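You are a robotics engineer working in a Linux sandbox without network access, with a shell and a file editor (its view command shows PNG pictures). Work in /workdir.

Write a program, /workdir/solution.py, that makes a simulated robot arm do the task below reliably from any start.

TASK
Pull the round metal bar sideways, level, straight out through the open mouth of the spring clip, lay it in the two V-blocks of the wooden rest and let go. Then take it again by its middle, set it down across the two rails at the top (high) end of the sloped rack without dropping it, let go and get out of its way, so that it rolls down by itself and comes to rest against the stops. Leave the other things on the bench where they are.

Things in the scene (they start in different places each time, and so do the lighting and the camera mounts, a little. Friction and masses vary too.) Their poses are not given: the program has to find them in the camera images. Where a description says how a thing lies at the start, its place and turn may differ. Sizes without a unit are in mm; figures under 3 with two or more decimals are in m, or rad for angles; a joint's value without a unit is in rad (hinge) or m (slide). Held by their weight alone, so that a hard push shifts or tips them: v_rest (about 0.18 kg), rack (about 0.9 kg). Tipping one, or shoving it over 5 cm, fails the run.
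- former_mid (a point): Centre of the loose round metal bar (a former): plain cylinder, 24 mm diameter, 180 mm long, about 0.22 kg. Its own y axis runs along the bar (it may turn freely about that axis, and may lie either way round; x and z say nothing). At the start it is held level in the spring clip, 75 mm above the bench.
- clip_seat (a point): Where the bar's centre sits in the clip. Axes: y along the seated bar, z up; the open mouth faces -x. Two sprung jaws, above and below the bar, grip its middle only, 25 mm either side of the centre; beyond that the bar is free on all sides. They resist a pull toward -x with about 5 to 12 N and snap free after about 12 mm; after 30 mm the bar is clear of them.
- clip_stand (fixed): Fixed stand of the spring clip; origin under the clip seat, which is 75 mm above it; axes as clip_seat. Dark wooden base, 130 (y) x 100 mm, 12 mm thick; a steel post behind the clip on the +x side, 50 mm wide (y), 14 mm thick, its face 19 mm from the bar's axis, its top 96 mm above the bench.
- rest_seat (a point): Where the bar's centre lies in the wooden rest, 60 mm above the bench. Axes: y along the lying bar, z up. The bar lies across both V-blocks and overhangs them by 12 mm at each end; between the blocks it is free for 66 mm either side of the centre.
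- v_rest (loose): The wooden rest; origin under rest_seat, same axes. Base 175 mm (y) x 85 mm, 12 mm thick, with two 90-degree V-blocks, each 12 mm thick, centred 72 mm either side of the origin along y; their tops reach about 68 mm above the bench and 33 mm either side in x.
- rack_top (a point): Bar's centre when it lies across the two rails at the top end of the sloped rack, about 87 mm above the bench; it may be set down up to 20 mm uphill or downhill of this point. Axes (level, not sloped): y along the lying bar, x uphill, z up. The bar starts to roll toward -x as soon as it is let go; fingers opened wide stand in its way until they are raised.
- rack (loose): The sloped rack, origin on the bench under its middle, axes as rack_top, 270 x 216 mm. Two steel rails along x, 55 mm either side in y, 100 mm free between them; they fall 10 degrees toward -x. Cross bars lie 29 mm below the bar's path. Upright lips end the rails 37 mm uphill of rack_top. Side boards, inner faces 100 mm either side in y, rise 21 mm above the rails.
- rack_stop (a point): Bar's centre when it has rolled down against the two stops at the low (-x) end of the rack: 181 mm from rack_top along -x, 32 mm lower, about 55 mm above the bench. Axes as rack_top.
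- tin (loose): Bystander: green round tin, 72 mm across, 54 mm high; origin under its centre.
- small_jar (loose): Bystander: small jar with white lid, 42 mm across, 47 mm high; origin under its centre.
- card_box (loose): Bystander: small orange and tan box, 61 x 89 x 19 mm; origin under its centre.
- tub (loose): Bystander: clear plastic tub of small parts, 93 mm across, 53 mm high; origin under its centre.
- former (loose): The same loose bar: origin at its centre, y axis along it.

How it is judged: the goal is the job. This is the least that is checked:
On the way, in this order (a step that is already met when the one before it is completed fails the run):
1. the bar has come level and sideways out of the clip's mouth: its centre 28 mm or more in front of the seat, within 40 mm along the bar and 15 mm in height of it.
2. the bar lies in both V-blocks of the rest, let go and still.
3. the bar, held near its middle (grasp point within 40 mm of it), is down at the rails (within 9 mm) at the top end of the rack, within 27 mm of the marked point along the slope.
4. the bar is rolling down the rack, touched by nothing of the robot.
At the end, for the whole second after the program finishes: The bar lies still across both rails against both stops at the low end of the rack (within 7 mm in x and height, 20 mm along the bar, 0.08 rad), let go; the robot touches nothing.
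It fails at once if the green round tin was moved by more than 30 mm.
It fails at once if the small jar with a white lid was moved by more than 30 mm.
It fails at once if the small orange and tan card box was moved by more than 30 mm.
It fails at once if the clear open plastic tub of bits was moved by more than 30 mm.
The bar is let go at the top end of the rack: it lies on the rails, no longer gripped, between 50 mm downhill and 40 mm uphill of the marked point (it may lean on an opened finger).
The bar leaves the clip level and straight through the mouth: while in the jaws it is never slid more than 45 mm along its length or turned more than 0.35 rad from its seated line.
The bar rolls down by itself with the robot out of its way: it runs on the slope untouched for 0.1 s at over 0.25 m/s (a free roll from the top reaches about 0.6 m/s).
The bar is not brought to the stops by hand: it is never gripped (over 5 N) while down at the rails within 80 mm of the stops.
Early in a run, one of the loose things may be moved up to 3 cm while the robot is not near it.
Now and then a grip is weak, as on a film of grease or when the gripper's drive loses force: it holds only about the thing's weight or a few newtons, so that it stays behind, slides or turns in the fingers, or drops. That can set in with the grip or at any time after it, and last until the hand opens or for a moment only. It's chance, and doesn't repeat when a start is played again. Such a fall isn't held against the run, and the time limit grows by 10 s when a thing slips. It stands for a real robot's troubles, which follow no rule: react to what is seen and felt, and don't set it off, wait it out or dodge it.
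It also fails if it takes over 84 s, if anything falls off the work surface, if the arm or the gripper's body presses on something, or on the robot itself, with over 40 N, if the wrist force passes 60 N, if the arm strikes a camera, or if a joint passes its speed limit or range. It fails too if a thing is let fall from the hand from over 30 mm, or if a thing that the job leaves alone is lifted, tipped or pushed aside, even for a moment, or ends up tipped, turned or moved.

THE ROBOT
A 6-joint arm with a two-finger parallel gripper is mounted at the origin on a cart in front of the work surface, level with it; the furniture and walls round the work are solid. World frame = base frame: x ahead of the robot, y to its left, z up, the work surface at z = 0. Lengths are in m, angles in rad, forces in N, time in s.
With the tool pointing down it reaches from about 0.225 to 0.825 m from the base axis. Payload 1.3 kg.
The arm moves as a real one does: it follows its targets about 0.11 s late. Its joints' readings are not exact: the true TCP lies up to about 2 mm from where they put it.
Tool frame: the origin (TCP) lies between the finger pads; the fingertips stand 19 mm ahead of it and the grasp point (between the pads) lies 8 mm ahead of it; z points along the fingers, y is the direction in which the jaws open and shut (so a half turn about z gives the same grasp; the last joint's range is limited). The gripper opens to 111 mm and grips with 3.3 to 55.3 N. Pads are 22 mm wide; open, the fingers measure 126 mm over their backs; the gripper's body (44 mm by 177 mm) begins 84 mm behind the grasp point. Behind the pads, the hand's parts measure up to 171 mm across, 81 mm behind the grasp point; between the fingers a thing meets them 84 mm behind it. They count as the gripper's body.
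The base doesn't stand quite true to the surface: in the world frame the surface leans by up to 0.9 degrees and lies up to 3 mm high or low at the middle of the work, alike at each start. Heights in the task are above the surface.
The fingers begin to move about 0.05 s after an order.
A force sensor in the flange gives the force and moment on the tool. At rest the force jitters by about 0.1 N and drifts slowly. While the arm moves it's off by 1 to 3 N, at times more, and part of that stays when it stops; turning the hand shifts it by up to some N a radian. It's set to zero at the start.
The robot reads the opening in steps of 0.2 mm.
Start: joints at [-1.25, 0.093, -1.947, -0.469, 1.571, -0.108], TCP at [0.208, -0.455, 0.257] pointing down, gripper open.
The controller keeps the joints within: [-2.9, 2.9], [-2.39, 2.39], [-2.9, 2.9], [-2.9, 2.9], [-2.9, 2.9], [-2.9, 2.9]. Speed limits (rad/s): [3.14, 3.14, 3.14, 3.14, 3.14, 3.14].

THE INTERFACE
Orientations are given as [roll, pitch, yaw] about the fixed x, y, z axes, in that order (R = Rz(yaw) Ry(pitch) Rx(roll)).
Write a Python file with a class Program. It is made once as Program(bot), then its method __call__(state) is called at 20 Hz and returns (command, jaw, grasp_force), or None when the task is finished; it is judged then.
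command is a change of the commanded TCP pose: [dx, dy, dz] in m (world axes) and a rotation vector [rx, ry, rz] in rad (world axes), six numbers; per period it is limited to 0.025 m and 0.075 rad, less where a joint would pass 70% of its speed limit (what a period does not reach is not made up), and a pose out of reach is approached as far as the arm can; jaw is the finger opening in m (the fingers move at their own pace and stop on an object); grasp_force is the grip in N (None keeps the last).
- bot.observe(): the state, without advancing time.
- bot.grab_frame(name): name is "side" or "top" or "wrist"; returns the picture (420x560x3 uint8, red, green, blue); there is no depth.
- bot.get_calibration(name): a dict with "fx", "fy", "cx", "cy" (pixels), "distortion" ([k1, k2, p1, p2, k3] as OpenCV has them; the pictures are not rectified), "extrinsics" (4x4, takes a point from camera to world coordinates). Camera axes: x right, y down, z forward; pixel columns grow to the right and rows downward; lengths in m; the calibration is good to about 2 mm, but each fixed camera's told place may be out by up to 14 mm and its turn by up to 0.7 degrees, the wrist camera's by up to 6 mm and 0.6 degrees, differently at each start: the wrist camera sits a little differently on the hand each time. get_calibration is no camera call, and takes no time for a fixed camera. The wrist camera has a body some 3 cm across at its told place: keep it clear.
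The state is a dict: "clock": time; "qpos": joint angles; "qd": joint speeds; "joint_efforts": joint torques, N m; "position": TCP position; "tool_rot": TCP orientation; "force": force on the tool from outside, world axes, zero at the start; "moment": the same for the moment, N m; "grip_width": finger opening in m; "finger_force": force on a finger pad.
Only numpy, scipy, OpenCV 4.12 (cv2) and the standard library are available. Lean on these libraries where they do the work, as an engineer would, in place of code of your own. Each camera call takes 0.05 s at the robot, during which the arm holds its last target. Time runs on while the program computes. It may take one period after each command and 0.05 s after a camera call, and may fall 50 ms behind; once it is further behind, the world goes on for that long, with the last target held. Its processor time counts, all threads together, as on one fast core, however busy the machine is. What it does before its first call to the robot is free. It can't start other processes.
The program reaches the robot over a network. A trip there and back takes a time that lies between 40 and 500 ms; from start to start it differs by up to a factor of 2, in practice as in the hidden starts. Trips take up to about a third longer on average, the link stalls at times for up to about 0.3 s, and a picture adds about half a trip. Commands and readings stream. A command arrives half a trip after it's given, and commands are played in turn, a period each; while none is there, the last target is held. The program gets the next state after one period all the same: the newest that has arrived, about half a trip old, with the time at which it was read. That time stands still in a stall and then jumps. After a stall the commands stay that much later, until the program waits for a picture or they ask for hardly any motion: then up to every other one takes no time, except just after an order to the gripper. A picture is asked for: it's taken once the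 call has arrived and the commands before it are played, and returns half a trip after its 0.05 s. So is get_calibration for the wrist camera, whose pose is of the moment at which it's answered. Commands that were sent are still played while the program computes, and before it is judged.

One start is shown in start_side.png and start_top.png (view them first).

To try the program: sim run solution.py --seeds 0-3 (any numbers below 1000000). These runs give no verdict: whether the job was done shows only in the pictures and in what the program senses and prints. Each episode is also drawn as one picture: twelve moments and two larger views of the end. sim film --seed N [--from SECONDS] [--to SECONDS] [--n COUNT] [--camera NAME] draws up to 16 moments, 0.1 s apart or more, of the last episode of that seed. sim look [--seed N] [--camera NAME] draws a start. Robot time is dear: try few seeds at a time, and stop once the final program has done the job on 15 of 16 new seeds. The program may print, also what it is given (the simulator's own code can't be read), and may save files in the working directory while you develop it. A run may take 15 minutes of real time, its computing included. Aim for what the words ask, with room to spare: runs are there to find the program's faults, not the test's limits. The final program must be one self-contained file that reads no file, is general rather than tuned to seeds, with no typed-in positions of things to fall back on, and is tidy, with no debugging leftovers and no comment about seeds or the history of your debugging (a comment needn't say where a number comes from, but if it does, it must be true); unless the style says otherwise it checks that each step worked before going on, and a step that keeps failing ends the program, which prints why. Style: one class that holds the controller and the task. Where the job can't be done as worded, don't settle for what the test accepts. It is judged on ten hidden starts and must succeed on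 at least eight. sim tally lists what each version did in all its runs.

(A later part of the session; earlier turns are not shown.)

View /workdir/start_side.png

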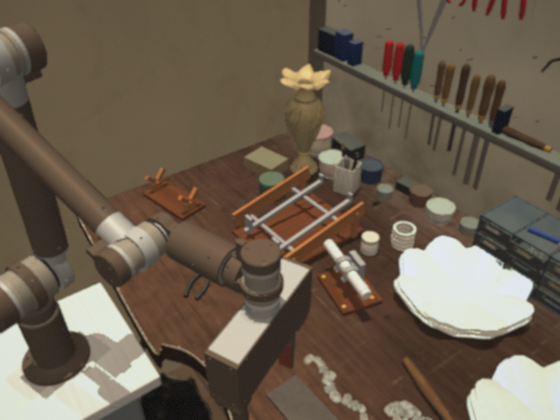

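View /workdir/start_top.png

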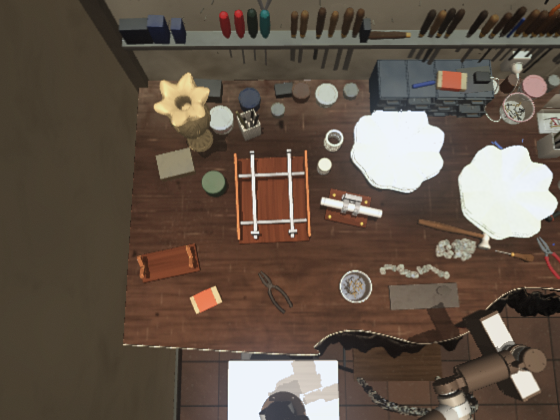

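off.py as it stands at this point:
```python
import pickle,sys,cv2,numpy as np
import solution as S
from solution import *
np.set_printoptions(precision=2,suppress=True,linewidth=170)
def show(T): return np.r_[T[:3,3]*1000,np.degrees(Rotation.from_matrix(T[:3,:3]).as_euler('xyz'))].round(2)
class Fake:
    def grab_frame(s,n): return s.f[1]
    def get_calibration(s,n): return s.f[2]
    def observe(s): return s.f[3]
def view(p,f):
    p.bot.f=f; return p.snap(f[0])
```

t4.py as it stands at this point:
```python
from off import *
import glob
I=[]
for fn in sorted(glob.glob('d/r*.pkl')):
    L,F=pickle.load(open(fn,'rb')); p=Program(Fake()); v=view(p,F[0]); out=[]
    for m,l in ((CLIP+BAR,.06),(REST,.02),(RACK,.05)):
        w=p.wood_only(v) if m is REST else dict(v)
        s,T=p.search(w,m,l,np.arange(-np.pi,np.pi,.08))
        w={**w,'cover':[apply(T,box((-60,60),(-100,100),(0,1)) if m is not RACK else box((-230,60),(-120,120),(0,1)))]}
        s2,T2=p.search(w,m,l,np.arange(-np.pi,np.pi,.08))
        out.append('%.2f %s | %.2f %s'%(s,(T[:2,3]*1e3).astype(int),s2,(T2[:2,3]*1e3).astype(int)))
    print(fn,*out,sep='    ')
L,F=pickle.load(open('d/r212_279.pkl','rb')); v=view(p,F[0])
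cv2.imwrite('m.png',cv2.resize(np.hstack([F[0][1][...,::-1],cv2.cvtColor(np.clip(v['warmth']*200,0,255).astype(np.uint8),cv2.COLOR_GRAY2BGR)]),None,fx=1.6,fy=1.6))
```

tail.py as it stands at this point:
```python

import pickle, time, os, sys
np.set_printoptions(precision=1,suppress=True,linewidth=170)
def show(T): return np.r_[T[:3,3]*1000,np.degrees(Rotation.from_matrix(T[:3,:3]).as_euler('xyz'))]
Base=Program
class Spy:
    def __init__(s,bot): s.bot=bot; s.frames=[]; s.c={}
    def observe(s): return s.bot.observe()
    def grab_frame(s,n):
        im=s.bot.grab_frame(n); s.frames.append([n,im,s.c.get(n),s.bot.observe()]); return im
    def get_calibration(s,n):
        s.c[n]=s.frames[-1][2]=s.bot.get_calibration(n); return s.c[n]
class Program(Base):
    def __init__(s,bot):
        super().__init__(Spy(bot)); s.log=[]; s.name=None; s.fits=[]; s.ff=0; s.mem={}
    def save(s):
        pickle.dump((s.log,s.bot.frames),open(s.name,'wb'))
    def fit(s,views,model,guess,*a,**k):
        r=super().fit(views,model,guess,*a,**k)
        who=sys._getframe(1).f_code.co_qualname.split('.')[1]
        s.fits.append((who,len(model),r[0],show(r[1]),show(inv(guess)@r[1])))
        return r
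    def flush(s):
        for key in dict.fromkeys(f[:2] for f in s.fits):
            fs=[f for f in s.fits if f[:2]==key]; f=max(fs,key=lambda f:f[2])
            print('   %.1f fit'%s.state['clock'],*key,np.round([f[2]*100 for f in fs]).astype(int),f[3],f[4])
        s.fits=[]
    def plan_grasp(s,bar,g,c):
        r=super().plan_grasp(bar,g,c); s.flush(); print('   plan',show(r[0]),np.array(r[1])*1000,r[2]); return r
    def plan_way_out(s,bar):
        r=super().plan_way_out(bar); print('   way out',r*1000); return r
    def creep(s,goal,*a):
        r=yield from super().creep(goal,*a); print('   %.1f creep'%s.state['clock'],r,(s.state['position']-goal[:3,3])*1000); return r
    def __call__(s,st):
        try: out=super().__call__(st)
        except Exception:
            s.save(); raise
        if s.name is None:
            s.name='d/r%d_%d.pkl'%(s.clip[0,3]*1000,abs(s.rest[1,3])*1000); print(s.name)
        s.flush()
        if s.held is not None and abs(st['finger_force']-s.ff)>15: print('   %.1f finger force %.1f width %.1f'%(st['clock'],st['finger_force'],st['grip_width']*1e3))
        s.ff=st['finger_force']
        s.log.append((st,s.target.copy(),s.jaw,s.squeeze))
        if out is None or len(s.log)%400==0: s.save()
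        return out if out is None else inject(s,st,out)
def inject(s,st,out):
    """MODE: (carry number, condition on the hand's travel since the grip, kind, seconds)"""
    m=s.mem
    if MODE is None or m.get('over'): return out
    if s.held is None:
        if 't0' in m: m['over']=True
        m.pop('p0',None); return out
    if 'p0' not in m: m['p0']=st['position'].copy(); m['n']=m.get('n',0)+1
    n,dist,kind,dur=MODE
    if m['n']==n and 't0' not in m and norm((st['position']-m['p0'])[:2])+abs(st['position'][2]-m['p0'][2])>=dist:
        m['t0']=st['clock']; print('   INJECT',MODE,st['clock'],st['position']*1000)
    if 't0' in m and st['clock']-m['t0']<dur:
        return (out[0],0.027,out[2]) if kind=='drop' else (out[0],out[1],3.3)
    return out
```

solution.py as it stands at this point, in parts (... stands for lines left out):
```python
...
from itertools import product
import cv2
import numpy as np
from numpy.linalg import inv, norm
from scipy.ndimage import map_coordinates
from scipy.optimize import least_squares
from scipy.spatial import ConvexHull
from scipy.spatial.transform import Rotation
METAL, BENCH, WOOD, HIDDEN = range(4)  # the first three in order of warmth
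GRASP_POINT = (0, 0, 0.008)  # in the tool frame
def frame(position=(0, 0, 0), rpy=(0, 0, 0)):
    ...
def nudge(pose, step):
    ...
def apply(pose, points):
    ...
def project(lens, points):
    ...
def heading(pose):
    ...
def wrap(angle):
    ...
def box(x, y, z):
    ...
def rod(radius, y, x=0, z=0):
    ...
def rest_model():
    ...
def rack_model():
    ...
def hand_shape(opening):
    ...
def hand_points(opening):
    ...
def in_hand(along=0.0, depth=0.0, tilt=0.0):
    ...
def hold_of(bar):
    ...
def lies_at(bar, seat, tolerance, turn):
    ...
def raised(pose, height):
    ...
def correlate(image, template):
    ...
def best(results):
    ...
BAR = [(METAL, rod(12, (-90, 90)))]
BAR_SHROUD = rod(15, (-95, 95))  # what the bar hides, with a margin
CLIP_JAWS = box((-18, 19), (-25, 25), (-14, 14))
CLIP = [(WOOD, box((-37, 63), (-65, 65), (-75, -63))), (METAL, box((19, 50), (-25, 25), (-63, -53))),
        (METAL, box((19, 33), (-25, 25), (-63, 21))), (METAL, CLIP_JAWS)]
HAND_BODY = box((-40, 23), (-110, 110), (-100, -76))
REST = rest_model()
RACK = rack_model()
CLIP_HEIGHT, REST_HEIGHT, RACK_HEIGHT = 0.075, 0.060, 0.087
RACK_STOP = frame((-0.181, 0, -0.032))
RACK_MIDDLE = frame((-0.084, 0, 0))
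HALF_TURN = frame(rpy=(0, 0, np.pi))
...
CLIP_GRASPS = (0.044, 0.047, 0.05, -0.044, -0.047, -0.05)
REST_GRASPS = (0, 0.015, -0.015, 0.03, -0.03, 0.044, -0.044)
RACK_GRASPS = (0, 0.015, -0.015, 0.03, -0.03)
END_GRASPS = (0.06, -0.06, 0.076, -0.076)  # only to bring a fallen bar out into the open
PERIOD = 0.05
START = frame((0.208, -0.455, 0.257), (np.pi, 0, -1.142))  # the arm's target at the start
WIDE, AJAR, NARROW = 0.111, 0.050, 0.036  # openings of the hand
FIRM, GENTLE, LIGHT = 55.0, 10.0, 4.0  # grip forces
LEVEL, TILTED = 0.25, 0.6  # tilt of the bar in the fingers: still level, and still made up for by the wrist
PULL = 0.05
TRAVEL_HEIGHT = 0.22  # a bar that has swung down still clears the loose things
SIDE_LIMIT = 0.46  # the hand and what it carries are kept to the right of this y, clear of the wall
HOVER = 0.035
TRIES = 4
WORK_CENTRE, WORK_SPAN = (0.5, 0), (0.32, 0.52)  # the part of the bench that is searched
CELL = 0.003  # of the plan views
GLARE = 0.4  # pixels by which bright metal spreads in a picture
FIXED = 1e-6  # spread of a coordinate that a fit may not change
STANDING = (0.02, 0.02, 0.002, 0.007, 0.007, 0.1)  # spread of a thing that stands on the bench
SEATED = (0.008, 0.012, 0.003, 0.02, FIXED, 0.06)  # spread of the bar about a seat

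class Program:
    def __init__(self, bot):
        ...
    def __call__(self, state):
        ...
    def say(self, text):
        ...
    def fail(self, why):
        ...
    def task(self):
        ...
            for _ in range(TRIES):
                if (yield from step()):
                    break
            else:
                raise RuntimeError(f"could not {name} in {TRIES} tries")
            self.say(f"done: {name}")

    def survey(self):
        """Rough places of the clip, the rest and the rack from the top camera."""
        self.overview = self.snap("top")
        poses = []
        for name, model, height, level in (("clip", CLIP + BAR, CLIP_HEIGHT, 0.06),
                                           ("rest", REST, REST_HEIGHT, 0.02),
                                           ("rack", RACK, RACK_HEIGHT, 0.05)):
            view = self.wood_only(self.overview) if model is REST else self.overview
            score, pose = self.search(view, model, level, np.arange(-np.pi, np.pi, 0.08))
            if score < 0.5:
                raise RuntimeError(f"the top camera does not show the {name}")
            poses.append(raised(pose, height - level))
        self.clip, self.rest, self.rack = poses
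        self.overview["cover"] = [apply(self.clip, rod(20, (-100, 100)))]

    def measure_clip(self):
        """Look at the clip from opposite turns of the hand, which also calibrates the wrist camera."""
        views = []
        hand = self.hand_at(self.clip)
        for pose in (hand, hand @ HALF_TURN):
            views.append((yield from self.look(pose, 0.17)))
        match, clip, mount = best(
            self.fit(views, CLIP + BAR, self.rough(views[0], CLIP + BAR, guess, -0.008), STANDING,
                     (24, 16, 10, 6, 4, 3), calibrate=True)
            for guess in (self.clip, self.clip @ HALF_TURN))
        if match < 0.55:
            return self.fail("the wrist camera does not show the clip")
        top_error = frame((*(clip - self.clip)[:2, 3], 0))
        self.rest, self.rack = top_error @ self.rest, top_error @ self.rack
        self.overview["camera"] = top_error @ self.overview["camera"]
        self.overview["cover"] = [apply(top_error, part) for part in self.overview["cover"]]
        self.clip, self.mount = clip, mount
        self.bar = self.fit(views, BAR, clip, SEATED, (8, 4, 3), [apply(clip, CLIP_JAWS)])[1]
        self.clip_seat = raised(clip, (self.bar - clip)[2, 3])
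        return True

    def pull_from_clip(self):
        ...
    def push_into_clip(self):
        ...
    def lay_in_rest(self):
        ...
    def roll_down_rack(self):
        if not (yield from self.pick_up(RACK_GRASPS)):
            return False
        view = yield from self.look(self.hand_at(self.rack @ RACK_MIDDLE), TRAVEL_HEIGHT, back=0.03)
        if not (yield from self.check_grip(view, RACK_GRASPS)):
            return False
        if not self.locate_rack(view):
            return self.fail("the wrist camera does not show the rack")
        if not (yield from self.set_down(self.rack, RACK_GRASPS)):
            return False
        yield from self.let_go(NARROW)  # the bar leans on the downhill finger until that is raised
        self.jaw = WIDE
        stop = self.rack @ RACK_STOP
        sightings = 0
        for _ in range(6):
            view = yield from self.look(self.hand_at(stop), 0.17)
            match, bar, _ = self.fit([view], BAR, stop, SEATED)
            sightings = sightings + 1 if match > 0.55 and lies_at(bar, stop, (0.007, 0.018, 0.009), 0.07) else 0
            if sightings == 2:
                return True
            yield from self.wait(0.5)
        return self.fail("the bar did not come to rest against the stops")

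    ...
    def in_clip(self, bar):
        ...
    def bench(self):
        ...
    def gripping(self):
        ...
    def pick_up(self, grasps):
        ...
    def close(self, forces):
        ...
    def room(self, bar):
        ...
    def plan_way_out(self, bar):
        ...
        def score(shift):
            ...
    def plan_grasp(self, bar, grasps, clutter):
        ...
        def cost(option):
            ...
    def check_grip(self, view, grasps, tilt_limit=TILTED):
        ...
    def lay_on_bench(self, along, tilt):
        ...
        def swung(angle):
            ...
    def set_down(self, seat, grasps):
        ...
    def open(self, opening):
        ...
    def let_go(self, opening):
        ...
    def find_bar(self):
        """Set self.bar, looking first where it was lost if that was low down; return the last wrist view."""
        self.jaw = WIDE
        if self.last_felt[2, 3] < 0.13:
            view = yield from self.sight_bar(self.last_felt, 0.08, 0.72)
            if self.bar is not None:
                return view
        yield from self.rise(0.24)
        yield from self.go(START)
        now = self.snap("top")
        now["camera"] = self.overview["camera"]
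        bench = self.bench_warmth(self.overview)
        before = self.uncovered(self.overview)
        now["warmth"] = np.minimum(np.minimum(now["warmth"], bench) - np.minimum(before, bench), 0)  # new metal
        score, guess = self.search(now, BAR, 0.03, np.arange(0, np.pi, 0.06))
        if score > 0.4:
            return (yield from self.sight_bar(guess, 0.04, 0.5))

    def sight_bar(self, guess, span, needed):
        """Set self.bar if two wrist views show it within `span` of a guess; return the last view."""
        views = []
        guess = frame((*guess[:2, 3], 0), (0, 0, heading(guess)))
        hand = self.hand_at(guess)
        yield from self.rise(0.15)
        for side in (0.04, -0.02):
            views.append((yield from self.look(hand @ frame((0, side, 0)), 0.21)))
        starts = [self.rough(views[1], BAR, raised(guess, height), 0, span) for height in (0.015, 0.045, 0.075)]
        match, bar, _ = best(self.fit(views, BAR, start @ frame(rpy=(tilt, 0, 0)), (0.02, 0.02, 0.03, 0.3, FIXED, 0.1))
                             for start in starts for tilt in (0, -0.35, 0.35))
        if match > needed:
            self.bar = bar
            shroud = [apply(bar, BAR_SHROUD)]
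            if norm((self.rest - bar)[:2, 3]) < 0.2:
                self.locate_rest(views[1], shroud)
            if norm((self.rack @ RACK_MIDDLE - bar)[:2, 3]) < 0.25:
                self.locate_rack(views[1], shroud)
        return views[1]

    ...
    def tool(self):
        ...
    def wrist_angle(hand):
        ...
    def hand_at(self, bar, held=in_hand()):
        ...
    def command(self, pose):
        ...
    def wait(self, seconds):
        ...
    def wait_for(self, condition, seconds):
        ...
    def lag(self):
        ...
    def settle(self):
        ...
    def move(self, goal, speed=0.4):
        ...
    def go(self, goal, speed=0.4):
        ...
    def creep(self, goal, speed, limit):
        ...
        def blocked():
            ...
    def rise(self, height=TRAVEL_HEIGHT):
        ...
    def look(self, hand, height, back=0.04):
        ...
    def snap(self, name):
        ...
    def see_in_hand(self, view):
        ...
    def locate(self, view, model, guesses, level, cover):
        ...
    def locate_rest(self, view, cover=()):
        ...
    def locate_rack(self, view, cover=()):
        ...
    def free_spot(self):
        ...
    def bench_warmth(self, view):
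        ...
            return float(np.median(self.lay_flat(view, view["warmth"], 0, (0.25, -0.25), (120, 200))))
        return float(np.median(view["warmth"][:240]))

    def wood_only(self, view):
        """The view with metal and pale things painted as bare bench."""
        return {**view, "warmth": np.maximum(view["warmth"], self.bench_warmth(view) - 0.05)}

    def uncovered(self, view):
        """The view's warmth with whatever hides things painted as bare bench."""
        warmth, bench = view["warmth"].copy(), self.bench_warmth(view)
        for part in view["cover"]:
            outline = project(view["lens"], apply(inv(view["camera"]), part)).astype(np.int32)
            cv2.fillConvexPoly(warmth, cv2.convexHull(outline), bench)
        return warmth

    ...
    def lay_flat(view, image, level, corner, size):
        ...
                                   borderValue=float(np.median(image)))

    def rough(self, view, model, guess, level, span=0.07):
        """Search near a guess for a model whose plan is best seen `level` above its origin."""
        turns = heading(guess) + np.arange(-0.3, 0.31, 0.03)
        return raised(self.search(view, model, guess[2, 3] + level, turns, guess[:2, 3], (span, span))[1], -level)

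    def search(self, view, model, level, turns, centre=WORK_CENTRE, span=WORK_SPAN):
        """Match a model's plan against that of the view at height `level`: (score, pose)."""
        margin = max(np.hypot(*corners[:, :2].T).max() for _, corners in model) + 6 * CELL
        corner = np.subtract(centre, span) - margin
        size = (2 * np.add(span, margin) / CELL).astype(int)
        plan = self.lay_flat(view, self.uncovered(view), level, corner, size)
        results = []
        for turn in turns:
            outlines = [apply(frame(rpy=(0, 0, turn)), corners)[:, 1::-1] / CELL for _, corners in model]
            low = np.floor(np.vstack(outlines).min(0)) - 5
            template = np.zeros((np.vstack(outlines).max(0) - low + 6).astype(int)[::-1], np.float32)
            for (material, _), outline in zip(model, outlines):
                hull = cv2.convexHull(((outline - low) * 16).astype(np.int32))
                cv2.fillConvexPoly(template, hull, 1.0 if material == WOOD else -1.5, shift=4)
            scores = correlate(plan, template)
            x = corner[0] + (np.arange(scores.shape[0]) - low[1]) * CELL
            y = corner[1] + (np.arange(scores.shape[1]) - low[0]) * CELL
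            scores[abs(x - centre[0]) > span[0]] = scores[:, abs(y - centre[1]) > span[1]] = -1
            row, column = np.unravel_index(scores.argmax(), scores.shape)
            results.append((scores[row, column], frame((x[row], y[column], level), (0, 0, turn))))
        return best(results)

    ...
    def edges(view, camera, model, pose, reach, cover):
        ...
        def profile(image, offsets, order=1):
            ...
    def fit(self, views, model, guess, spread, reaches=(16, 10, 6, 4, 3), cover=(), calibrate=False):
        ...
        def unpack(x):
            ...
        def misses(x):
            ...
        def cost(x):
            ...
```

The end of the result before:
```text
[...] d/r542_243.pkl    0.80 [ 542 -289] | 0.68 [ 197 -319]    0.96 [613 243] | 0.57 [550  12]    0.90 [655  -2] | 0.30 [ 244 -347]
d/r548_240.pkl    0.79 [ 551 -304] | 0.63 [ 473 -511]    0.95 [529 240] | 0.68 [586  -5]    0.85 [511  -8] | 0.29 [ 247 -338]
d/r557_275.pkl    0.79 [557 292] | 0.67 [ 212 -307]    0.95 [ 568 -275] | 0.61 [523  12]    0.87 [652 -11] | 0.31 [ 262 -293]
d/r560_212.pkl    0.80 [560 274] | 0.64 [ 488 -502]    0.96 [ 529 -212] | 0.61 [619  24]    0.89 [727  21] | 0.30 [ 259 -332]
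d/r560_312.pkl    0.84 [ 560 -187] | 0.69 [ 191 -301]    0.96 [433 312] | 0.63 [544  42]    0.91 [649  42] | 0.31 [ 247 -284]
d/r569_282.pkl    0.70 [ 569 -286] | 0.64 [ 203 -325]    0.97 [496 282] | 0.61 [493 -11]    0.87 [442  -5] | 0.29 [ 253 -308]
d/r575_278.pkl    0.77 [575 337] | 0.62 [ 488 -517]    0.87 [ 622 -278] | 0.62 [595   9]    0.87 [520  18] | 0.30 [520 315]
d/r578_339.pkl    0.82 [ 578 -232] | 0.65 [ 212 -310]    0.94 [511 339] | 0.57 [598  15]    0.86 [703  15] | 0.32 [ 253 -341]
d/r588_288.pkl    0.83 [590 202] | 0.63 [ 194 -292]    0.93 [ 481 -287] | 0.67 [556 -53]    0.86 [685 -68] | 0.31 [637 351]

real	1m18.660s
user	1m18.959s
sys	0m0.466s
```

```bash
cd /workdir; python3 - <<'E'
s=open('solution.py').read()
def rep(a,b,n=1):
    global s
    assert s.count(a)==n,(a,s.count(a)); s=s.replace(a,b)
def cut(a,b,new):
    global s
    i=s.index(a); j=s.index(b,i); s=s[:i]+new+s[j:]
cut("    def survey(self):","    def measure_clip",'''    def survey(self):
        """Rough places of the rest and the rack from the top camera."""
        self.overview = self.snap("top")
        self.rest = self.spot("rest", self.wood_only(self.overview), REST, REST_HEIGHT, 0.02)
        self.rack = self.spot("rack", self.overview, RACK, RACK_HEIGHT, 0.05)

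    def spot(self, name, view, model, height, level):
        """The rough pose of a thing whose origin is at `height` and whose plan is best seen at `level`."""
        score, pose = self.search(view, model, level, np.arange(-np.pi, np.pi, 0.1), *FIXTURE_AREA)
        if score < 0.45:
            raise RuntimeError(f"the top camera does not show the {name}")
        return raised(pose, height - level)

''')
rep('''        views = []
        hand = self.hand_at(self.clip)
''','''        rough = self.spot("clip", self.bright_metal(self.overview), CLIP + BAR, CLIP_HEIGHT, 0.06)
        self.overview["cover"].append(apply(rough, rod(20, (-100, 100))))  # no bar is to be sought there again
        views = []
        hand = self.hand_at(rough)
''')
rep("for guess in (self.clip, self.clip @ HALF_TURN))","for guess in (rough, rough @ HALF_TURN))")
rep("(clip - self.clip)[:2, 3]","(clip - rough)[:2, 3]")
rep("WORK_CENTRE, WORK_SPAN = (0.5, 0), (0.32, 0.52)  # the part of the bench that is searched","""# Centre and half sizes of the parts of the bench that are searched: for the fixtures, and for a fallen bar.
FIXTURE_AREA = (0.53, 0), (0.28, 0.45)
BENCH_AREA = (0.5, 0), (0.32, 0.52)""")
rep("np.arange(0, np.pi, 0.06))","np.arange(0, np.pi, 0.06), *BENCH_AREA)")
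rep("centre=WORK_CENTRE, span=WORK_SPAN","centre, span")
rep("    def uncovered(",'''    def bright_metal(self, view):
        """The view with dark grey things, which are not the bar, painted as bare bench."""
        dark = view["blue"] < 1.3 * np.median(view["blue"])
        return {**view, "warmth": np.where(dark, self.wood_only(view)["warmth"], view["warmth"])}

    def uncovered(''')
open('solution.py','w').write(s)
t=open('tail.py').read()
t=t.replace("(s.clip[0,3]*1000,","(s.rack[0,3]*1000,")
open('tail.py','w').write(t)
E
cat > t4.py <<'E'
from off import *
import glob,time
cv2.setNumThreads(1)
for fn in sorted(glob.glob('d/r*.pkl')):
    L,F=pickle.load(open(fn,'rb')); p=Program(Fake()); v=view(p,F[0]); out=[]
    for m,l,w in ((CLIP+BAR,.06,p.bright_metal(v)),(REST,.02,p.wood_only(v))):
        t=time.process_time(); s,T=p.search(w,m,l,np.arange(-np.pi,np.pi,.1),*FIXTURE_AREA); t=time.process_time()-t
        w={**w,'cover':[apply(T,box((-60,60),(-100,100),(0,1)))]}
        s2,T2=p.search(w,m,l,np.arange(-np.pi,np.pi,.1),*FIXTURE_AREA)
        out.append('%.2f %s %.1f | %.2f %s %.2fs'%(s,(T[:2,3]*1e3).astype(int),heading(T),s2,(T2[:2,3]*1e3).astype(int),t))
    print(fn,*out,np.median(v['blue']),sep='    ')
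E
python3 t4.py
```

```text
d/r212_279.pkl    0.70 [ 594 -312] -0.2 | 0.61 [702 227] 0.30s    0.96 [560 280] -0.2 | 0.61 [548  37] 0.28s    54.0
d/r413_239.pkl    0.87 [411 290] -0.2 | 0.60 [666 254] 0.33s    0.95 [ 485 -238] -0.2 | 0.62 [608  67] 0.30s    48.0
d/r425_314.pkl    0.82 [426 263] -0.1 | 0.59 [702 164] 0.28s    0.96 [ 503 -313] -2.9 | 0.63 [578 -85] 0.29s    48.0
d/r452_275.pkl    0.85 [453 320] -0.1 | 0.63 [633 356] 0.30s    0.96 [ 524 -274] -2.9 | 0.62 [551  61] 0.28s    45.0
d/r461_231.pkl    0.77 [ 462 -270] -0.2 | 0.56 [ 300 -405] 0.28s    0.95 [485 232] -0.2 | 0.59 [566 -76] 0.28s    47.0
d/r485_342.pkl    0.82 [ 483 -216] -0.0 | 0.59 [ 351 -372] 0.33s    0.94 [533 340] 0.3 | 0.62 [563  19] 0.30s    44.0
d/r500_336.pkl    0.82 [ 501 -282] -0.0 | 0.58 [735 170] 0.29s    0.94 [488 337] 3.1 | 0.59 [578 -22] 0.30s    47.0
d/r503_290.pkl    0.80 [501 239] 0.1 | 0.54 [603 -63] 0.27s    0.78 [ 488 -289] 0.3 | 0.66 [ 251 -448] 0.32s    82.0
d/r509_281.pkl    0.79 [510 299] 0.3 | 0.59 [657 212] 0.28s    0.90 [ 530 -283] 0.1 | 0.62 [548   1] 0.26s    44.0
d/r515_300.pkl    0.80 [ 516 -303] -0.3 | 0.62 [ 318 -405] 0.24s    0.93 [509 301] 0.2 | 0.63 [575  31] 0.34s    53.0
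d/r516_302.pkl    0.80 [ 516 -303] -0.3 | 0.62 [ 318 -405] 0.40s    0.93 [509 301] 0.2 | 0.63 [575  31] 0.25s    53.0
d/r536_315.pkl    0.80 [ 534 -276] -0.2 | 0.59 [666 212] 0.28s    0.96 [500 316] 3.1 | 0.62 [545   7] 0.30s    52.0
d/r539_269.pkl    0.81 [540 221] -0.1 | 0.61 [ 342 -399] 0.29s    0.95 [ 587 -268] 2.9 | 0.63 [608  -4] 0.30s    47.0
d/r542_212.pkl    0.82 [543 302] 0.3 | 0.59 [ 315 -405] 0.35s    0.94 [ 551 -211] 0.2 | 0.64 [545  25] 0.33s    56.0
d/r542_243.pkl    0.81 [ 540 -288] 0.2 | 0.59 [732 158] 0.33s    0.96 [614 241] 3.1 | 0.58 [551  10] 0.25s    46.0
d/r548_240.pkl    0.81 [ 549 -306] -0.2 | 0.57 [711 194] 0.30s    0.97 [527 241] -2.9 | 0.68 [587  -4] 0.29s    60.0
d/r557_275.pkl    0.80 [558 293] 0.2 | 0.62 [705 209] 0.28s    0.96 [ 566 -274] 0.3 | 0.61 [548   7] 0.31s    43.0
d/r560_212.pkl    0.81 [561 278] -0.2 | 0.61 [ 357 -312] 0.31s    0.96 [ 530 -211] -3.1 | 0.60 [620  25] 0.28s    47.0
d/r560_312.pkl    0.84 [ 561 -186] -0.2 | 0.58 [717 218] 0.30s    0.95 [431 313] 3.0 | 0.63 [542  43] 0.32s    48.0
d/r569_282.pkl    0.79 [ 570 -291] -0.0 | 0.59 [741 164] 0.27s    0.96 [497 283] 3.1 | 0.62 [491 -10] 0.34s    52.0
d/r575_278.pkl    0.78 [576 335] -0.1 | 0.64 [ 354 -324] 0.33s    0.86 [ 623 -280] 2.9 | 0.63 [569  13] 0.30s    52.0
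d/r578_339.pkl    0.83 [ 579 -231] -0.2 | 0.60 [726 218] 0.28s    0.94 [512 340] 2.9 | 0.56 [599  16] 0.25s    41.0
d/r588_288.pkl    0.83 [591 203] 0.1 | 0.64 [ 306 -384] 0.31s    0.93 [ 482 -289] 0.2 | 0.67 [557 -55] 0.31s    56.0
```

```bash
cd /workdir; python3 - <<'E'
s=open('solution.py').read()
def rep(a,b,n=1):
    global s
    assert s.count(a)==n,(a,s.count(a)); s=s.replace(a,b)
rep('''        self.rest = self.spot("rest", self.wood_only(self.overview), REST, REST_HEIGHT, 0.02)
        self.rack = self.spot("rack", self.overview, RACK, RACK_HEIGHT, 0.05)
''','''        self.rack = self.spot("rack", self.overview, RACK, RACK_HEIGHT, 0.05)
        other_wood = {**self.wood_only(self.overview), "cover": [apply(self.rack, corners) for _, corners in RACK]}
        self.rest = self.spot("rest", other_wood, REST, REST_HEIGHT, 0.02)
''')
rep("FIXTURE_AREA = (0.53, 0), (0.28, 0.45)","FIXTURE_AREA = (0.54, 0), (0.26, 0.43)")
rep("""            if sightings == 2:
""","""            if sightings == 2:
                self.say(f"the bar lies {np.round(1000 * (inv(stop) @ bar)[:3, 3], 1)} mm from rack_stop")
""")
open('solution.py','w').write(s)
E
sed -n 1,720p solution.py
```

```text
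"""Take the bar from the spring clip to the V-rest, then let it roll down the rack.

Things are found by their outlines in a "warmth" picture, log(red / blue), in which metal,
bench and wood lie at three levels whatever the shadows. The top camera gives rough places;
the wrist camera gives the exact ones just before each is used.

Poses are 4x4 matrices. A model is a list of (material, corners of a convex part), back to front.
"""
from itertools import product

import cv2
import numpy as np
from numpy.linalg import inv, norm
from scipy.ndimage import map_coordinates
from scipy.optimize import least_squares
from scipy.spatial import ConvexHull
from scipy.spatial.transform import Rotation

METAL, BENCH, WOOD, HIDDEN = range(4)  # the first three in order of warmth
GRASP_POINT = (0, 0, 0.008)  # in the tool frame


def frame(position=(0, 0, 0), rpy=(0, 0, 0)):
    pose = np.eye(4)
    pose[:3, :3] = Rotation.from_euler("xyz", rpy).as_matrix()
    pose[:3, 3] = position
    return pose


def nudge(pose, step):
    """The pose after a shift and a rotation vector, both in its own axes."""
    change = frame(step[:3])
    change[:3, :3] = Rotation.from_rotvec(step[3:]).as_matrix()
    return pose @ change


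def apply(pose, points):
    return points @ pose[:3, :3].T + pose[:3, 3]


def project(lens, points):
    return points[:, :2] / np.maximum(points[:, 2:], 0.01) * np.diag(lens)[:2] + lens[:2, 2]


def heading(pose):
    return np.arctan2(pose[1, 0], pose[0, 0])


def wrap(angle):
    return (angle + np.pi) % (2 * np.pi) - np.pi


def box(x, y, z):
    """Corners of a box whose extents are given in mm."""
    return np.array(list(product(x, y, z))) / 1000


def rod(radius, y, x=0, z=0):
    """Rim points of a cylinder along y, given in mm."""
    turn = np.linspace(0, 2 * np.pi, 32, endpoint=False)
    return np.array([(x + radius * np.cos(a), end, z + radius * np.sin(a)) for end in y for a in turn]) / 1000


def rest_model():
    """The wooden rest, about rest_seat."""
    parts = [(WOOD, box((-42.5, 42.5), (-87.5, 87.5), (-60, -48)))]
    for y in ((-78, -66), (66, 78)):
        arm = apply(frame((0, 0, -0.017), (0, -np.pi / 4, 0)), box((0, 37), y, (-10, 0)))
        parts += [(WOOD, box((-20, 20), y, (-48, -24))), (WOOD, arm), (WOOD, arm * (-1, 1, 1))]
    return parts


def rack_model():
    """The sloped rack, about rack_top."""
    sloped = [(WOOD, box((-213, 39), y, (-41, 9))) for y in ((-108, -100), (100, 108))]
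    sloped += [(METAL, rod(4, (-100, 100), x, -32.5)) for x in (-26, -170)]
    for y in (-55, 55):
        sloped += [(METAL, box((-200, 38), (y - 5, y + 5), (-23, -12))),
                   (METAL, box((38, 45), (y - 5, y + 5), (-23, 8))),
                   (METAL, box((-205, -196), (y - 11, y + 11), (-23, 12)))]
    slope = frame(rpy=(0, -np.radians(10), 0))
    base = (WOOD, box((-219, 51), (-108, 108), (-87, -81)))
    return [base] + [(material, apply(slope, corners)) for material, corners in sloped]


def hand_shape(opening):
    """Boxes in the tool frame that enclose what the wrist camera sees of the hand."""
    half = opening * 500
    parts = [HAND_BODY]
    for side in (-1, 1):
        parts += [box((-14, 14), (side * (half - 1), side * (half + 12)), (-8, 21)),
                  box((-16, 16), (side * (half - 1), side * (half + 20)), (-80, -8))]
    return parts


def hand_points(opening):
    """Points in the tool frame, 5 mm apart or so, on the fingers and under the gripper's body."""
    half = opening * 500
    points = list(product(np.linspace(-22, 22, 8), np.linspace(-88, 88, 30), [-73]))
    for z in np.linspace(19, -73, 17):
        thickness = np.interp(z, (-73, -10, 19), (18, 9, 7))
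        points += product(np.linspace(-11, 11, 5), (-half - thickness, -half, half, half + thickness), [z])
    return np.array(points) / 1000


def in_hand(along=0.0, depth=0.0, tilt=0.0):
    """The bar in the tool frame, from its hold: how far its middle lies along it from the grasp
    point, how far its axis lies beyond that point, and its tilt about the jaws' axis."""
    return frame(GRASP_POINT, (0, tilt, 0)) @ frame((along, 0, depth), (np.pi, 0, np.pi / 2))


def hold_of(bar):
    """The inverse of in_hand."""
    offset = bar[:3, 3] - GRASP_POINT
    x, _, z = bar[:3, 1]
    return np.array((offset @ (x, 0, z), offset @ (-z, 0, x), np.arctan2(-z, x)))


def lies_at(bar, seat, tolerance, turn):
    """Whether the bar is within `tolerance` (x, y, z) and `turn` of a seat, either way round."""
    offset = inv(seat) @ bar
    return np.all(abs(offset[:3, 3]) < tolerance) and abs(offset[1, 1]) > np.cos(turn)


def raised(pose, height):
    return frame((0, 0, height)) @ pose


def correlate(image, template):
    """Normalised correlation over the template's shape and a rim round it, whatever lies farther out."""
    mask = cv2.dilate((template != 0).astype(np.float32), cv2.getStructuringElement(cv2.MORPH_ELLIPSE, (9, 9)))
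    template = cv2.GaussianBlur(template, (0, 0), 1)
    template = (template - template[mask > 0].mean()) * mask
    mean, square = (cv2.matchTemplate(power, mask / mask.sum(), cv2.TM_CCORR) for power in (image, image ** 2))
    spread = np.sqrt(np.maximum(square - mean ** 2, 0.05 ** 2))  # floored, so that faint patterns score low
    return cv2.matchTemplate(image, template, cv2.TM_CCORR) / (spread * norm(template) * np.sqrt(mask.sum()))


def best(results):
    """The result whose first item, its score, is highest."""
    return max(results, key=lambda result: result[0])


BAR = [(METAL, rod(12, (-90, 90)))]
BAR_SHROUD = rod(15, (-95, 95))  # what the bar hides, with a margin
CLIP_JAWS = box((-18, 19), (-25, 25), (-14, 14))
CLIP = [(WOOD, box((-37, 63), (-65, 65), (-75, -63))), (METAL, box((19, 50), (-25, 25), (-63, -53))),
        (METAL, box((19, 33), (-25, 25), (-63, 21))), (METAL, CLIP_JAWS)]
HAND_BODY = box((-40, 23), (-110, 110), (-100, -76))
REST = rest_model()
RACK = rack_model()
CLIP_HEIGHT, REST_HEIGHT, RACK_HEIGHT = 0.075, 0.060, 0.087
RACK_STOP = frame((-0.181, 0, -0.032))
RACK_MIDDLE = frame((-0.084, 0, 0))
HALF_TURN = frame(rpy=(0, 0, np.pi))

# Where the bar's middle may be from the pads' centre, best first.
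# Those for the clip clear its jaws and the V-blocks; with the long end under the camera a tilt shows best.
CLIP_GRASPS = (0.044, 0.047, 0.05, -0.044, -0.047, -0.05)
REST_GRASPS = (0, 0.015, -0.015, 0.03, -0.03, 0.044, -0.044)
RACK_GRASPS = (0, 0.015, -0.015, 0.03, -0.03)
END_GRASPS = (0.06, -0.06, 0.076, -0.076)  # only to bring a fallen bar out into the open

PERIOD = 0.05
START = frame((0.208, -0.455, 0.257), (np.pi, 0, -1.142))  # the arm's target at the start
WIDE, AJAR, NARROW = 0.111, 0.050, 0.036  # openings of the hand
FIRM, GENTLE, LIGHT = 55.0, 10.0, 4.0  # grip forces
LEVEL, TILTED = 0.25, 0.6  # tilt of the bar in the fingers: still level, and still made up for by the wrist
PULL = 0.05
TRAVEL_HEIGHT = 0.22  # a bar that has swung down still clears the loose things
SIDE_LIMIT = 0.46  # the hand and what it carries are kept to the right of this y, clear of the wall
HOVER = 0.035
TRIES = 4
# Centre and half sizes of the parts of the bench that are searched: for the fixtures, and for a fallen bar.
FIXTURE_AREA = (0.54, 0), (0.26, 0.43)
BENCH_AREA = (0.5, 0), (0.32, 0.52)
CELL = 0.003  # of the plan views
GLARE = 0.4  # pixels by which bright metal spreads in a picture
FIXED = 1e-6  # spread of a coordinate that a fit may not change
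STANDING = (0.02, 0.02, 0.002, 0.007, 0.007, 0.1)  # spread of a thing that stands on the bench
SEATED = (0.008, 0.012, 0.003, 0.02, FIXED, 0.06)  # spread of the bar about a seat


class Program:
    def __init__(self, bot):
        self.bot = bot
        self.state = None
        self.target = START  # the commanded TCP pose
        self.jaw, self.squeeze = WIDE, FIRM
        self.calibrations = {}
        self.mount = None  # the wrist camera in the tool frame
        self.overview = None  # the first top view
        self.clip = self.clip_seat = self.rest = self.rack = None
        self.bar = None  # where the bar lies, if that is known
        self.last_felt = None  # where it last was in the hand
        self.missed = []  # hand poses that failed to grip it
        self.grasp = self.held = None  # the bar in the tool frame, as gripped and as last seen
        self.steps = self.task()

    def __call__(self, state):
        self.state = state
        if self.held is not None and self.gripping():
            self.last_felt = self.tool() @ self.held
        try:
            return next(self.steps, None)
        except RuntimeError as error:
            self.say(f"giving up: {error}")
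            return None

    def say(self, text):
        print(f"[{self.state['clock']:5.1f} s] {text}")

    def fail(self, why):
        self.say(why)
        return False

    # ------------------------------------------------------------------ task

    def task(self):
        """Each step is a generator of commands that returns whether it worked."""
        self.survey()
        for name, step in (("measure the clip", self.measure_clip),
                           ("pull the bar from the clip", self.pull_from_clip),
                           ("lay the bar in the rest", self.lay_in_rest),
                           ("roll the bar down the rack", self.roll_down_rack)):
            for _ in range(TRIES):
                if (yield from step()):
                    break
            else:
                raise RuntimeError(f"could not {name} in {TRIES} tries")
            self.say(f"done: {name}")

    def survey(self):
        """Rough places of the rest and the rack from the top camera."""
        self.overview = self.snap("top")
        self.rack = self.spot("rack", self.overview, RACK, RACK_HEIGHT, 0.05)
        other_wood = {**self.wood_only(self.overview), "cover": [apply(self.rack, corners) for _, corners in RACK]}
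        self.rest = self.spot("rest", other_wood, REST, REST_HEIGHT, 0.02)

    def spot(self, name, view, model, height, level):
        """The rough pose of a thing whose origin is at `height` and whose plan is best seen at `level`."""
        score, pose = self.search(view, model, level, np.arange(-np.pi, np.pi, 0.1), *FIXTURE_AREA)
        if score < 0.45:
            raise RuntimeError(f"the top camera does not show the {name}")
        return raised(pose, height - level)

    def measure_clip(self):
        """Look at the clip from opposite turns of the hand, which also calibrates the wrist camera."""
        rough = self.spot("clip", self.bright_metal(self.overview), CLIP + BAR, CLIP_HEIGHT, 0.06)
        self.overview["cover"].append(apply(rough, rod(20, (-100, 100))))  # no bar is to be sought there again
        views = []
        hand = self.hand_at(rough)
        for pose in (hand, hand @ HALF_TURN):
            views.append((yield from self.look(pose, 0.17)))
        match, clip, mount = best(
            self.fit(views, CLIP + BAR, self.rough(views[0], CLIP + BAR, guess, -0.008), STANDING,
                     (24, 16, 10, 6, 4, 3), calibrate=True)
            for guess in (rough, rough @ HALF_TURN))
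        if match < 0.55:
            return self.fail("the wrist camera does not show the clip")
        top_error = frame((*(clip - rough)[:2, 3], 0))
        self.rest, self.rack = top_error @ self.rest, top_error @ self.rack
        self.overview["camera"] = top_error @ self.overview["camera"]
        self.overview["cover"] = [apply(top_error, part) for part in self.overview["cover"]]
        self.clip, self.mount = clip, mount
        self.bar = self.fit(views, BAR, clip, SEATED, (8, 4, 3), [apply(clip, CLIP_JAWS)])[1]
        self.clip_seat = raised(clip, (self.bar - clip)[2, 3])
        return True

    def pull_from_clip(self):
        if not (yield from self.pick_up(CLIP_GRASPS)):
            return False
        if not self.in_clip(self.target @ self.held) and not (yield from self.push_into_clip()):
            return False
        seated = self.target
        for command in self.move(frame(-PULL * self.clip[:3, 0]) @ seated, speed=0.07):
            yield command
            if self.state["grip_width"] > 0.029:
                yield from self.go(seated, speed=0.07)
                yield from self.let_go(AJAR)
                return self.fail("the clip prised the fingers open")
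        yield from self.settle()
        return (yield from self.check_grip(self.snap("wrist"), CLIP_GRASPS, LEVEL))

    def push_into_clip(self):
        """Seat a bar that fell on its way out, so that the pull can be made properly."""
        seated = self.hand_at(self.clip_seat, self.held)
        mouth = frame(-PULL * self.clip[:3, 0]) @ seated
        yield from self.rise()
        yield from self.move(raised(mouth, TRAVEL_HEIGHT - mouth[2, 3]), speed=0.3)
        yield from self.go(raised(mouth, HOVER), speed=0.2)
        if not (yield from self.check_grip(self.snap("wrist"), CLIP_GRASPS, LEVEL)):
            return False
        seated = self.hand_at(self.clip_seat, self.held)
        mouth = frame(-PULL * self.clip[:3, 0]) @ seated
        yield from self.go(mouth, speed=0.08)
        if (yield from self.creep(seated, 0.025, 25)):
            yield from self.go(mouth, speed=0.07)
            return self.fail("the bar did not go back into the clip")
        yield from self.settle()
        return True

    def lay_in_rest(self):
        if not (yield from self.pick_up(REST_GRASPS)):
            return False
        for shift in (-0.085, 0, 0.05):  # from beside the rest the held bar hides least of it
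            view = yield from self.look(frame((shift, 0, 0)) @ self.hand_at(self.rest), TRAVEL_HEIGHT)
            if not (yield from self.check_grip(view, REST_GRASPS)):
                return False
            if self.locate_rest(view):
                break
        else:
            return self.fail("the wrist camera does not show the rest")
        if not (yield from self.set_down(self.rest, REST_GRASPS)):
            return False
        yield from self.let_go(AJAR)
        self.jaw = 0.08
        view = yield from self.look(self.hand_at(self.rest), 0.15)
        match, bar, _ = self.fit([view], BAR, self.rest, SEATED)
        rest = self.fit([self.wood_only(view)], REST, self.rest, STANDING, (8, 4, 3), [apply(bar, BAR_SHROUD)])[1]
        if match < 0.6 or not lies_at(bar, rest, (0.005, 0.011, 0.009), 0.06):
            return self.fail("the bar does not lie in both V-blocks")
        self.bar, self.rest = bar, rest
        return True

    def roll_down_rack(self):
        if not (yield from self.pick_up(RACK_GRASPS)):
            return False
        view = yield from self.look(self.hand_at(self.rack @ RACK_MIDDLE), TRAVEL_HEIGHT, back=0.03)
        if not (yield from self.check_grip(view, RACK_GRASPS)):
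            return False
        if not self.locate_rack(view):
            return self.fail("the wrist camera does not show the rack")
        if not (yield from self.set_down(self.rack, RACK_GRASPS)):
            return False
< truncated lines 336-432 >
... - 0.05 * norm(shift)

        shifts = [np.zeros(3)] + [bar[:3, direction] * length for direction in (0, 1)
                                  for length in (-0.07, -0.05, -0.03, 0.03, 0.05, 0.07)]
        return max((shift + (0, 0, 0.005) for shift in shifts if shift[2] > -0.003), key=score)

    def plan_grasp(self, bar, grasps, clutter):
        """The grasp with most room round the hand: (hand pose, (along, depth), opening).

        Things without a model are avoided by keeping the fingertips over bare bench in the
        view `clutter`, which is given for a fallen bar. Scores and costs are in metres of room.
        """
        room, enough = self.room(bar), 0.006
        bench = self.bench() - 0.004  # a touch on the bench does no harm
        shapes = {opening: hand_points(opening) for opening in (AJAR, NARROW)}
        if clutter is not None:
            occupied = (abs(clutter["warmth"] - self.bench_warmth(clutter)) > 0.18).astype(np.uint8)

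        def cost(option):
            along, lean, depth, opening = option
            place = 2e-4 * grasps.index(along) if along in grasps else 0.008
            return place + 0.005 * abs(lean) + 0.3 * depth + 0.001 * (opening == NARROW)

        places = grasps if clutter is None else grasps + END_GRASPS
        options = product(places, (0, 0.15, -0.15, 0.3, -0.3, 0.45, -0.45), (-0.002, 0.002, 0.006), shapes)
        chosen = (-np.inf,)
        for option in sorted(options, key=cost):
            if enough - cost(option) <= chosen[0]:
                break
            along, lean, depth, opening = option
            hand = self.hand_at(bar @ frame(rpy=(0, lean, 0)), in_hand(along, depth))
            points = apply(hand, shapes[opening])
            score = min(enough, points[:, 2].min() - bench, room(points)) - cost(option)
            if clutter is not None:
                tips = points[shapes[opening][:, 2] > 0.018]
                pixels = project(clutter["lens"], apply(inv(clutter["camera"]), tips))
                score -= 0.008 * map_coordinates(occupied, pixels.T[::-1], order=0).mean()
                score -= sum(0.012 * np.exp(-norm((hand - miss)[:3, 2:] * (0.06, 1)) / 0.03) for miss in self.missed)
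            chosen = best([chosen, (score, hand, (along, depth), opening)])
        return chosen[1:]

    def check_grip(self, view, grasps, tilt_limit=TILTED):
        """See how the bar sits in the hand. One that has slipped too far is laid on the bench."""
        if self.state["grip_width"] < 0.015:
            self.grasp = self.held = None
            self.jaw = WIDE
            return self.fail("the bar has slipped out of the hand")
        match, self.held = self.see_in_hand(view)
        along, _, tilt = hold_of(self.held)
        fits = min(abs(along - grasp) for grasp in grasps) < 0.008
        if match > 0.45 and fits and abs(tilt) < tilt_limit and self.gripping():
            return True
        self.say("the bar has turned or slid in the fingers")
        yield from self.lay_on_bench(along, tilt)
        return False

    def lay_on_bench(self, along, tilt):
        """Stand the bar's low end on a free patch of bench and swing the hand down about that end."""
        side = np.sign(-tilt if abs(tilt) > 0.2 else along) or 1  # of the low end, along the tool's x
        length = 0.09 + side * along
        spot = self.free_spot()
        flat = self.hand_at(spot, in_hand(along))
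        back = side * flat[:3, 0] * length

        def swung(angle):
            return raised(frame(back * (1 - np.cos(angle))) @ flat, length * np.sin(angle))

        yield from self.rise(0.26)
        yield from self.move(raised(swung(np.pi / 2), 0.09), speed=0.2)
        yield from self.move(raised(swung(np.pi / 2), 0.015), speed=0.1)
        self.squeeze = GENTLE  # so that the bar can turn in the fingers
        yield from self.move(swung(np.pi / 2), speed=0.1)
        for angle in np.linspace(np.pi / 2, 0.1, 60):
            yield self.command(swung(angle))
        yield from self.settle()
        yield from self.creep(raised(flat, -0.008), 0.012, 4)
        yield from self.move(raised(self.target, 0.003))
        yield from self.let_go(NARROW)
        self.last_felt = spot

    def set_down(self, seat, grasps):
        """Lower the bar onto a seat until the touch is felt."""
        yield from self.go(raised(self.hand_at(seat, self.held), HOVER), speed=0.2)
        if not (yield from self.check_grip(self.snap("wrist"), grasps)):
            return False
        hand = self.hand_at(seat, self.held)
        if norm((raised(hand, HOVER) - self.target)[:3]) > 0.002:
            yield from self.go(raised(hand, HOVER), speed=0.05)
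        yield from self.go(raised(hand, 0.014), speed=0.05)
        touched = yield from self.creep(raised(hand, -0.012), 0.01, 3.2)
        yield from self.wait(0.25)
        if touched and self.gripping():
            return True
        yield from self.go(raised(hand, HOVER), speed=0.08)
        yield from self.check_grip(self.snap("wrist"), grasps)
        return self.fail("the bar was not felt to touch down")

    def open(self, opening):
        self.jaw = opening
        self.grasp = self.held = None
        yield from self.wait_for(lambda: self.state["grip_width"] > opening - 0.003, 2)
        yield from self.wait(0.3)

    def let_go(self, opening):
        """Open the hand and lift it clear."""
        yield from self.open(opening)
        yield from self.move(raised(self.target, 0.06), speed=0.25)

    def find_bar(self):
        """Set self.bar, looking first where it was lost if that was low down; return the last wrist view."""
        self.jaw = WIDE
        if self.last_felt[2, 3] < 0.13:
            view = yield from self.sight_bar(self.last_felt, 0.08, 0.72)
            if self.bar is not None:
                return view
        yield from self.rise(0.24)
        yield from self.go(START)
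        now = self.snap("top")
        now["camera"] = self.overview["camera"]
        bench = self.bench_warmth(self.overview)
        before = self.uncovered(self.overview)
        now["warmth"] = np.minimum(np.minimum(now["warmth"], bench) - np.minimum(before, bench), 0)  # new metal
        score, guess = self.search(now, BAR, 0.03, np.arange(0, np.pi, 0.06), *BENCH_AREA)
        if score > 0.4:
            return (yield from self.sight_bar(guess, 0.04, 0.5))

    def sight_bar(self, guess, span, needed):
        """Set self.bar if two wrist views show it within `span` of a guess; return the last view."""
        views = []
        guess = frame((*guess[:2, 3], 0), (0, 0, heading(guess)))
        hand = self.hand_at(guess)
        yield from self.rise(0.15)
        for side in (0.04, -0.02):
            views.append((yield from self.look(hand @ frame((0, side, 0)), 0.21)))
        starts = [self.rough(views[1], BAR, raised(guess, height), 0, span) for height in (0.015, 0.045, 0.075)]
        match, bar, _ = best(self.fit(views, BAR, start @ frame(rpy=(tilt, 0, 0)), (0.02, 0.02, 0.03, 0.3, FIXED, 0.1))
                             for start in starts for tilt in (0, -0.35, 0.35))
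        if match > needed:
            self.bar = bar
            shroud = [apply(bar, BAR_SHROUD)]
            if norm((self.rest - bar)[:2, 3]) < 0.2:
                self.locate_rest(views[1], shroud)
            if norm((self.rack @ RACK_MIDDLE - bar)[:2, 3]) < 0.25:
                self.locate_rack(views[1], shroud)
        return views[1]

    # ---------------------------------------------------------------- motion

    def tool(self):
        return frame(self.state["position"], self.state["tool_rot"])

    @staticmethod
    def wrist_angle(hand):
        """Roughly the last joint's angle for a hand that points down."""
        return wrap(np.arctan2(hand[1, 3], hand[0, 3]) - 0.11 - heading(hand))

    def hand_at(self, bar, held=in_hand()):
        """The hand pose that puts the bar there, either way round, with the least turn of the wrist."""
        hands = [bar @ inv(held), bar @ HALF_TURN @ inv(held)]
        hands = [hand for hand in hands if abs(self.wrist_angle(hand)) < 2.72]
        return min(hands, key=lambda hand: abs(self.wrist_angle(hand) - self.wrist_angle(self.target)))

    def command(self, pose):
        turn = Rotation.from_matrix(pose[:3, :3] @ self.target[:3, :3].T).as_rotvec()
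        step = np.r_[pose[:3, 3] - self.target[:3, 3], turn]
        self.target = pose
        return step, self.jaw, self.squeeze

    def wait(self, seconds):
        for _ in range(round(seconds / PERIOD)):
            yield self.command(self.target)

    def wait_for(self, condition, seconds):
        """Hold still until the condition is met, for `seconds` at most; return whether it was."""
        for _ in range(round(seconds / PERIOD)):
            yield self.command(self.target)
            if condition():
                return True
        return False

    def lag(self):
        """How far the fingers are from their target, with a turn counted at 0.2 m."""
        error = inv(self.tool()) @ self.target
        return max(norm(error[:3, 3]), 0.2 * Rotation.from_matrix(error[:3, :3]).magnitude())

    def settle(self):
        yield from self.wait(0.25)
        yield from self.wait_for(lambda: self.lag() < 0.0015 and abs(self.state["qd"]).max() < 0.025, 1.5)

    def move(self, goal, speed=0.4):
        """A smooth straight move, turning the way round that the last joint allows."""
        start = self.target
        shift = goal[:3, 3] - start[:3, 3]
        swing = np.arctan2(goal[1, 3], goal[0, 3]) - np.arctan2(start[1, 3], start[0, 3])
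        twist = self.wrist_angle(goal) - self.wrist_angle(start)
        yaw = swing - twist
        tilt = Rotation.from_matrix((frame(rpy=(0, 0, yaw)) @ start)[:3, :3].T @ goal[:3, :3]).as_rotvec()
        spin = 1.35 if self.held is None else 0.9
        seconds = np.pi / 2 * max(norm(shift) / speed, 1.3 * np.sqrt(norm(shift)),
                                  (max(abs(yaw), abs(twist), abs(swing)) + norm(tilt)) / spin)
        count = int(seconds / PERIOD) + 1
        for share in (1 - np.cos(np.pi * np.arange(1, count + 1) / count)) / 2:
            pose = nudge(frame(rpy=(0, 0, yaw * share)) @ start, np.r_[0, 0, 0, tilt * share])
            pose[:3, 3] = start[:3, 3] + shift * share
            yield self.command(pose)

    def go(self, goal, speed=0.4):
        """Move and come to rest, making up for any part of the commands that the arm dropped."""
        yield from self.move(goal, speed)
        yield from self.settle()
        if self.lag() > 0.005 and self.target[2, 3] > 0.15:
            self.target = self.tool()
            yield from self.move(goal, min(speed, 0.1))
            yield from self.settle()

    def creep(self, goal, speed, limit):
        """Go slowly straight on until pushed back by `limit` newtons; return whether that happened."""
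        start, tare, clock = self.target, self.state["force"], None
        shift = goal[:3, 3] - start[:3, 3]
        length = norm(shift)

        def blocked():
            return (tare - self.state["force"]) @ shift / length > limit

        done = 0.0
        while done < length and not blocked():
            if self.state["clock"] != clock:  # no feeling the way while the link stalls
                done = min(done + speed * PERIOD, length)
            clock = self.state["clock"]
            yield self.command(frame(shift * done / length) @ start)
        if not blocked() and not (yield from self.wait_for(blocked, 0.3)):
            return False
        reached = (self.state["position"] - start[:3, 3]) @ shift / length
        yield self.command(frame(shift * min(done, reached) / length) @ start)
        return True

    def rise(self, height=TRAVEL_HEIGHT):
        if self.target[2, 3] < height - 0.005:
            yield from self.move(raised(self.target, height - self.target[2, 3]), speed=0.2)

    def look(self, hand, height, back=0.04):
        """Take a wrist view of what lies under a hand pose, from the given height."""
        goal = frame((*hand[:2, 3], height), (np.pi, 0, heading(hand))) @ frame((-back, 0, 0))
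        load = HAND_BODY if self.held is None else np.vstack([HAND_BODY, apply(self.held, BAR_SHROUD)])
        goal[1, 3] -= max(apply(goal, load)[:, 1].max() - SIDE_LIMIT, 0)
        if self.held is not None:
            yield from self.rise(height - 0.03)
        yield from self.go(goal, speed=0.4 if self.held is None else 0.3)
        return self.snap("wrist")

    # ---------------------------------------------------------------- vision

    def snap(self, name):
        """A view: the rectified picture, with the camera's place and the parts that hide things in it."""
        picture = self.bot.grab_frame(name)
        self.state = self.bot.observe()
        if name not in self.calibrations:
            self.calibrations[name] = self.bot.get_calibration(name)
        told = self.calibrations[name]
        lens = np.array([[told["fx"], 0, told["cx"]], [0, told["fy"], told["cy"]], [0, 0, 1]])
        picture = cv2.undistort(picture, lens, np.asarray(told["distortion"])).astype(np.float32)
        red, blue = picture[..., 0], picture[..., 2]
        view = {"name": name, "lens": lens, "red": red, "blue": blue, "warmth": np.log((red + 4) / (blue + 4)),
                "camera": np.asarray(told["extrinsics"]), "tool": self.tool(), "cover": []}
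        if name == "wrist":
            if self.mount is None:
                self.mount = inv(view["tool"]) @ view["camera"]
            view["camera"] = view["tool"] @ self.mount
            view["cover"] = [apply(view["tool"], part) for part in hand_shape(self.state["grip_width"])]
        return view

    def see_in_hand(self, view):
        """(match, the bar in the tool frame). It is taken to sit as gripped unless the view says otherwise."""
        backdrop = [apply(pose, corners) for model, pose in ((CLIP, self.clip), (RACK, self.rack))
                    for material, corners in model if material == METAL]
        view = {**view, "cover": [apply(view["tool"], HAND_BODY)] + backdrop}
        match = self.fit([view], BAR, view["tool"] @ self.grasp, (0.001, 0.001, 0.003, 0.03, FIXED, 0.01), (4, 3))[0]
        if match > 0.93:
            return match, self.grasp
        gripped = along, depth, _ = hold_of(self.grasp)
        guesses = [in_hand(along + slide, depth) for slide in (0, -0.014, 0.014, -0.028, 0.028)]
        guesses += [in_hand(along, depth, tilt) for tilt in (-1.5, -1.1, -0.7, -0.35, 0.35, 0.7, 1.1, 1.5)]
        results = [(match + 0.03, gripped)]
        for guess in guesses:
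            match, bar, _ = self.fit([view], BAR, view["tool"] @ guess, (0.001, 0.02, 0.005, 0.2, FIXED, 0.01))
            seen = hold_of(inv(view["tool"]) @ bar)
            change = abs(seen - gripped)
            doubt = min(2 * change[0], 0.04) + min(0.24 * change[2], 0.06)
            results.append((match - doubt, np.where(change > (0.002, 0.004, 0.08), seen, gripped)))
```

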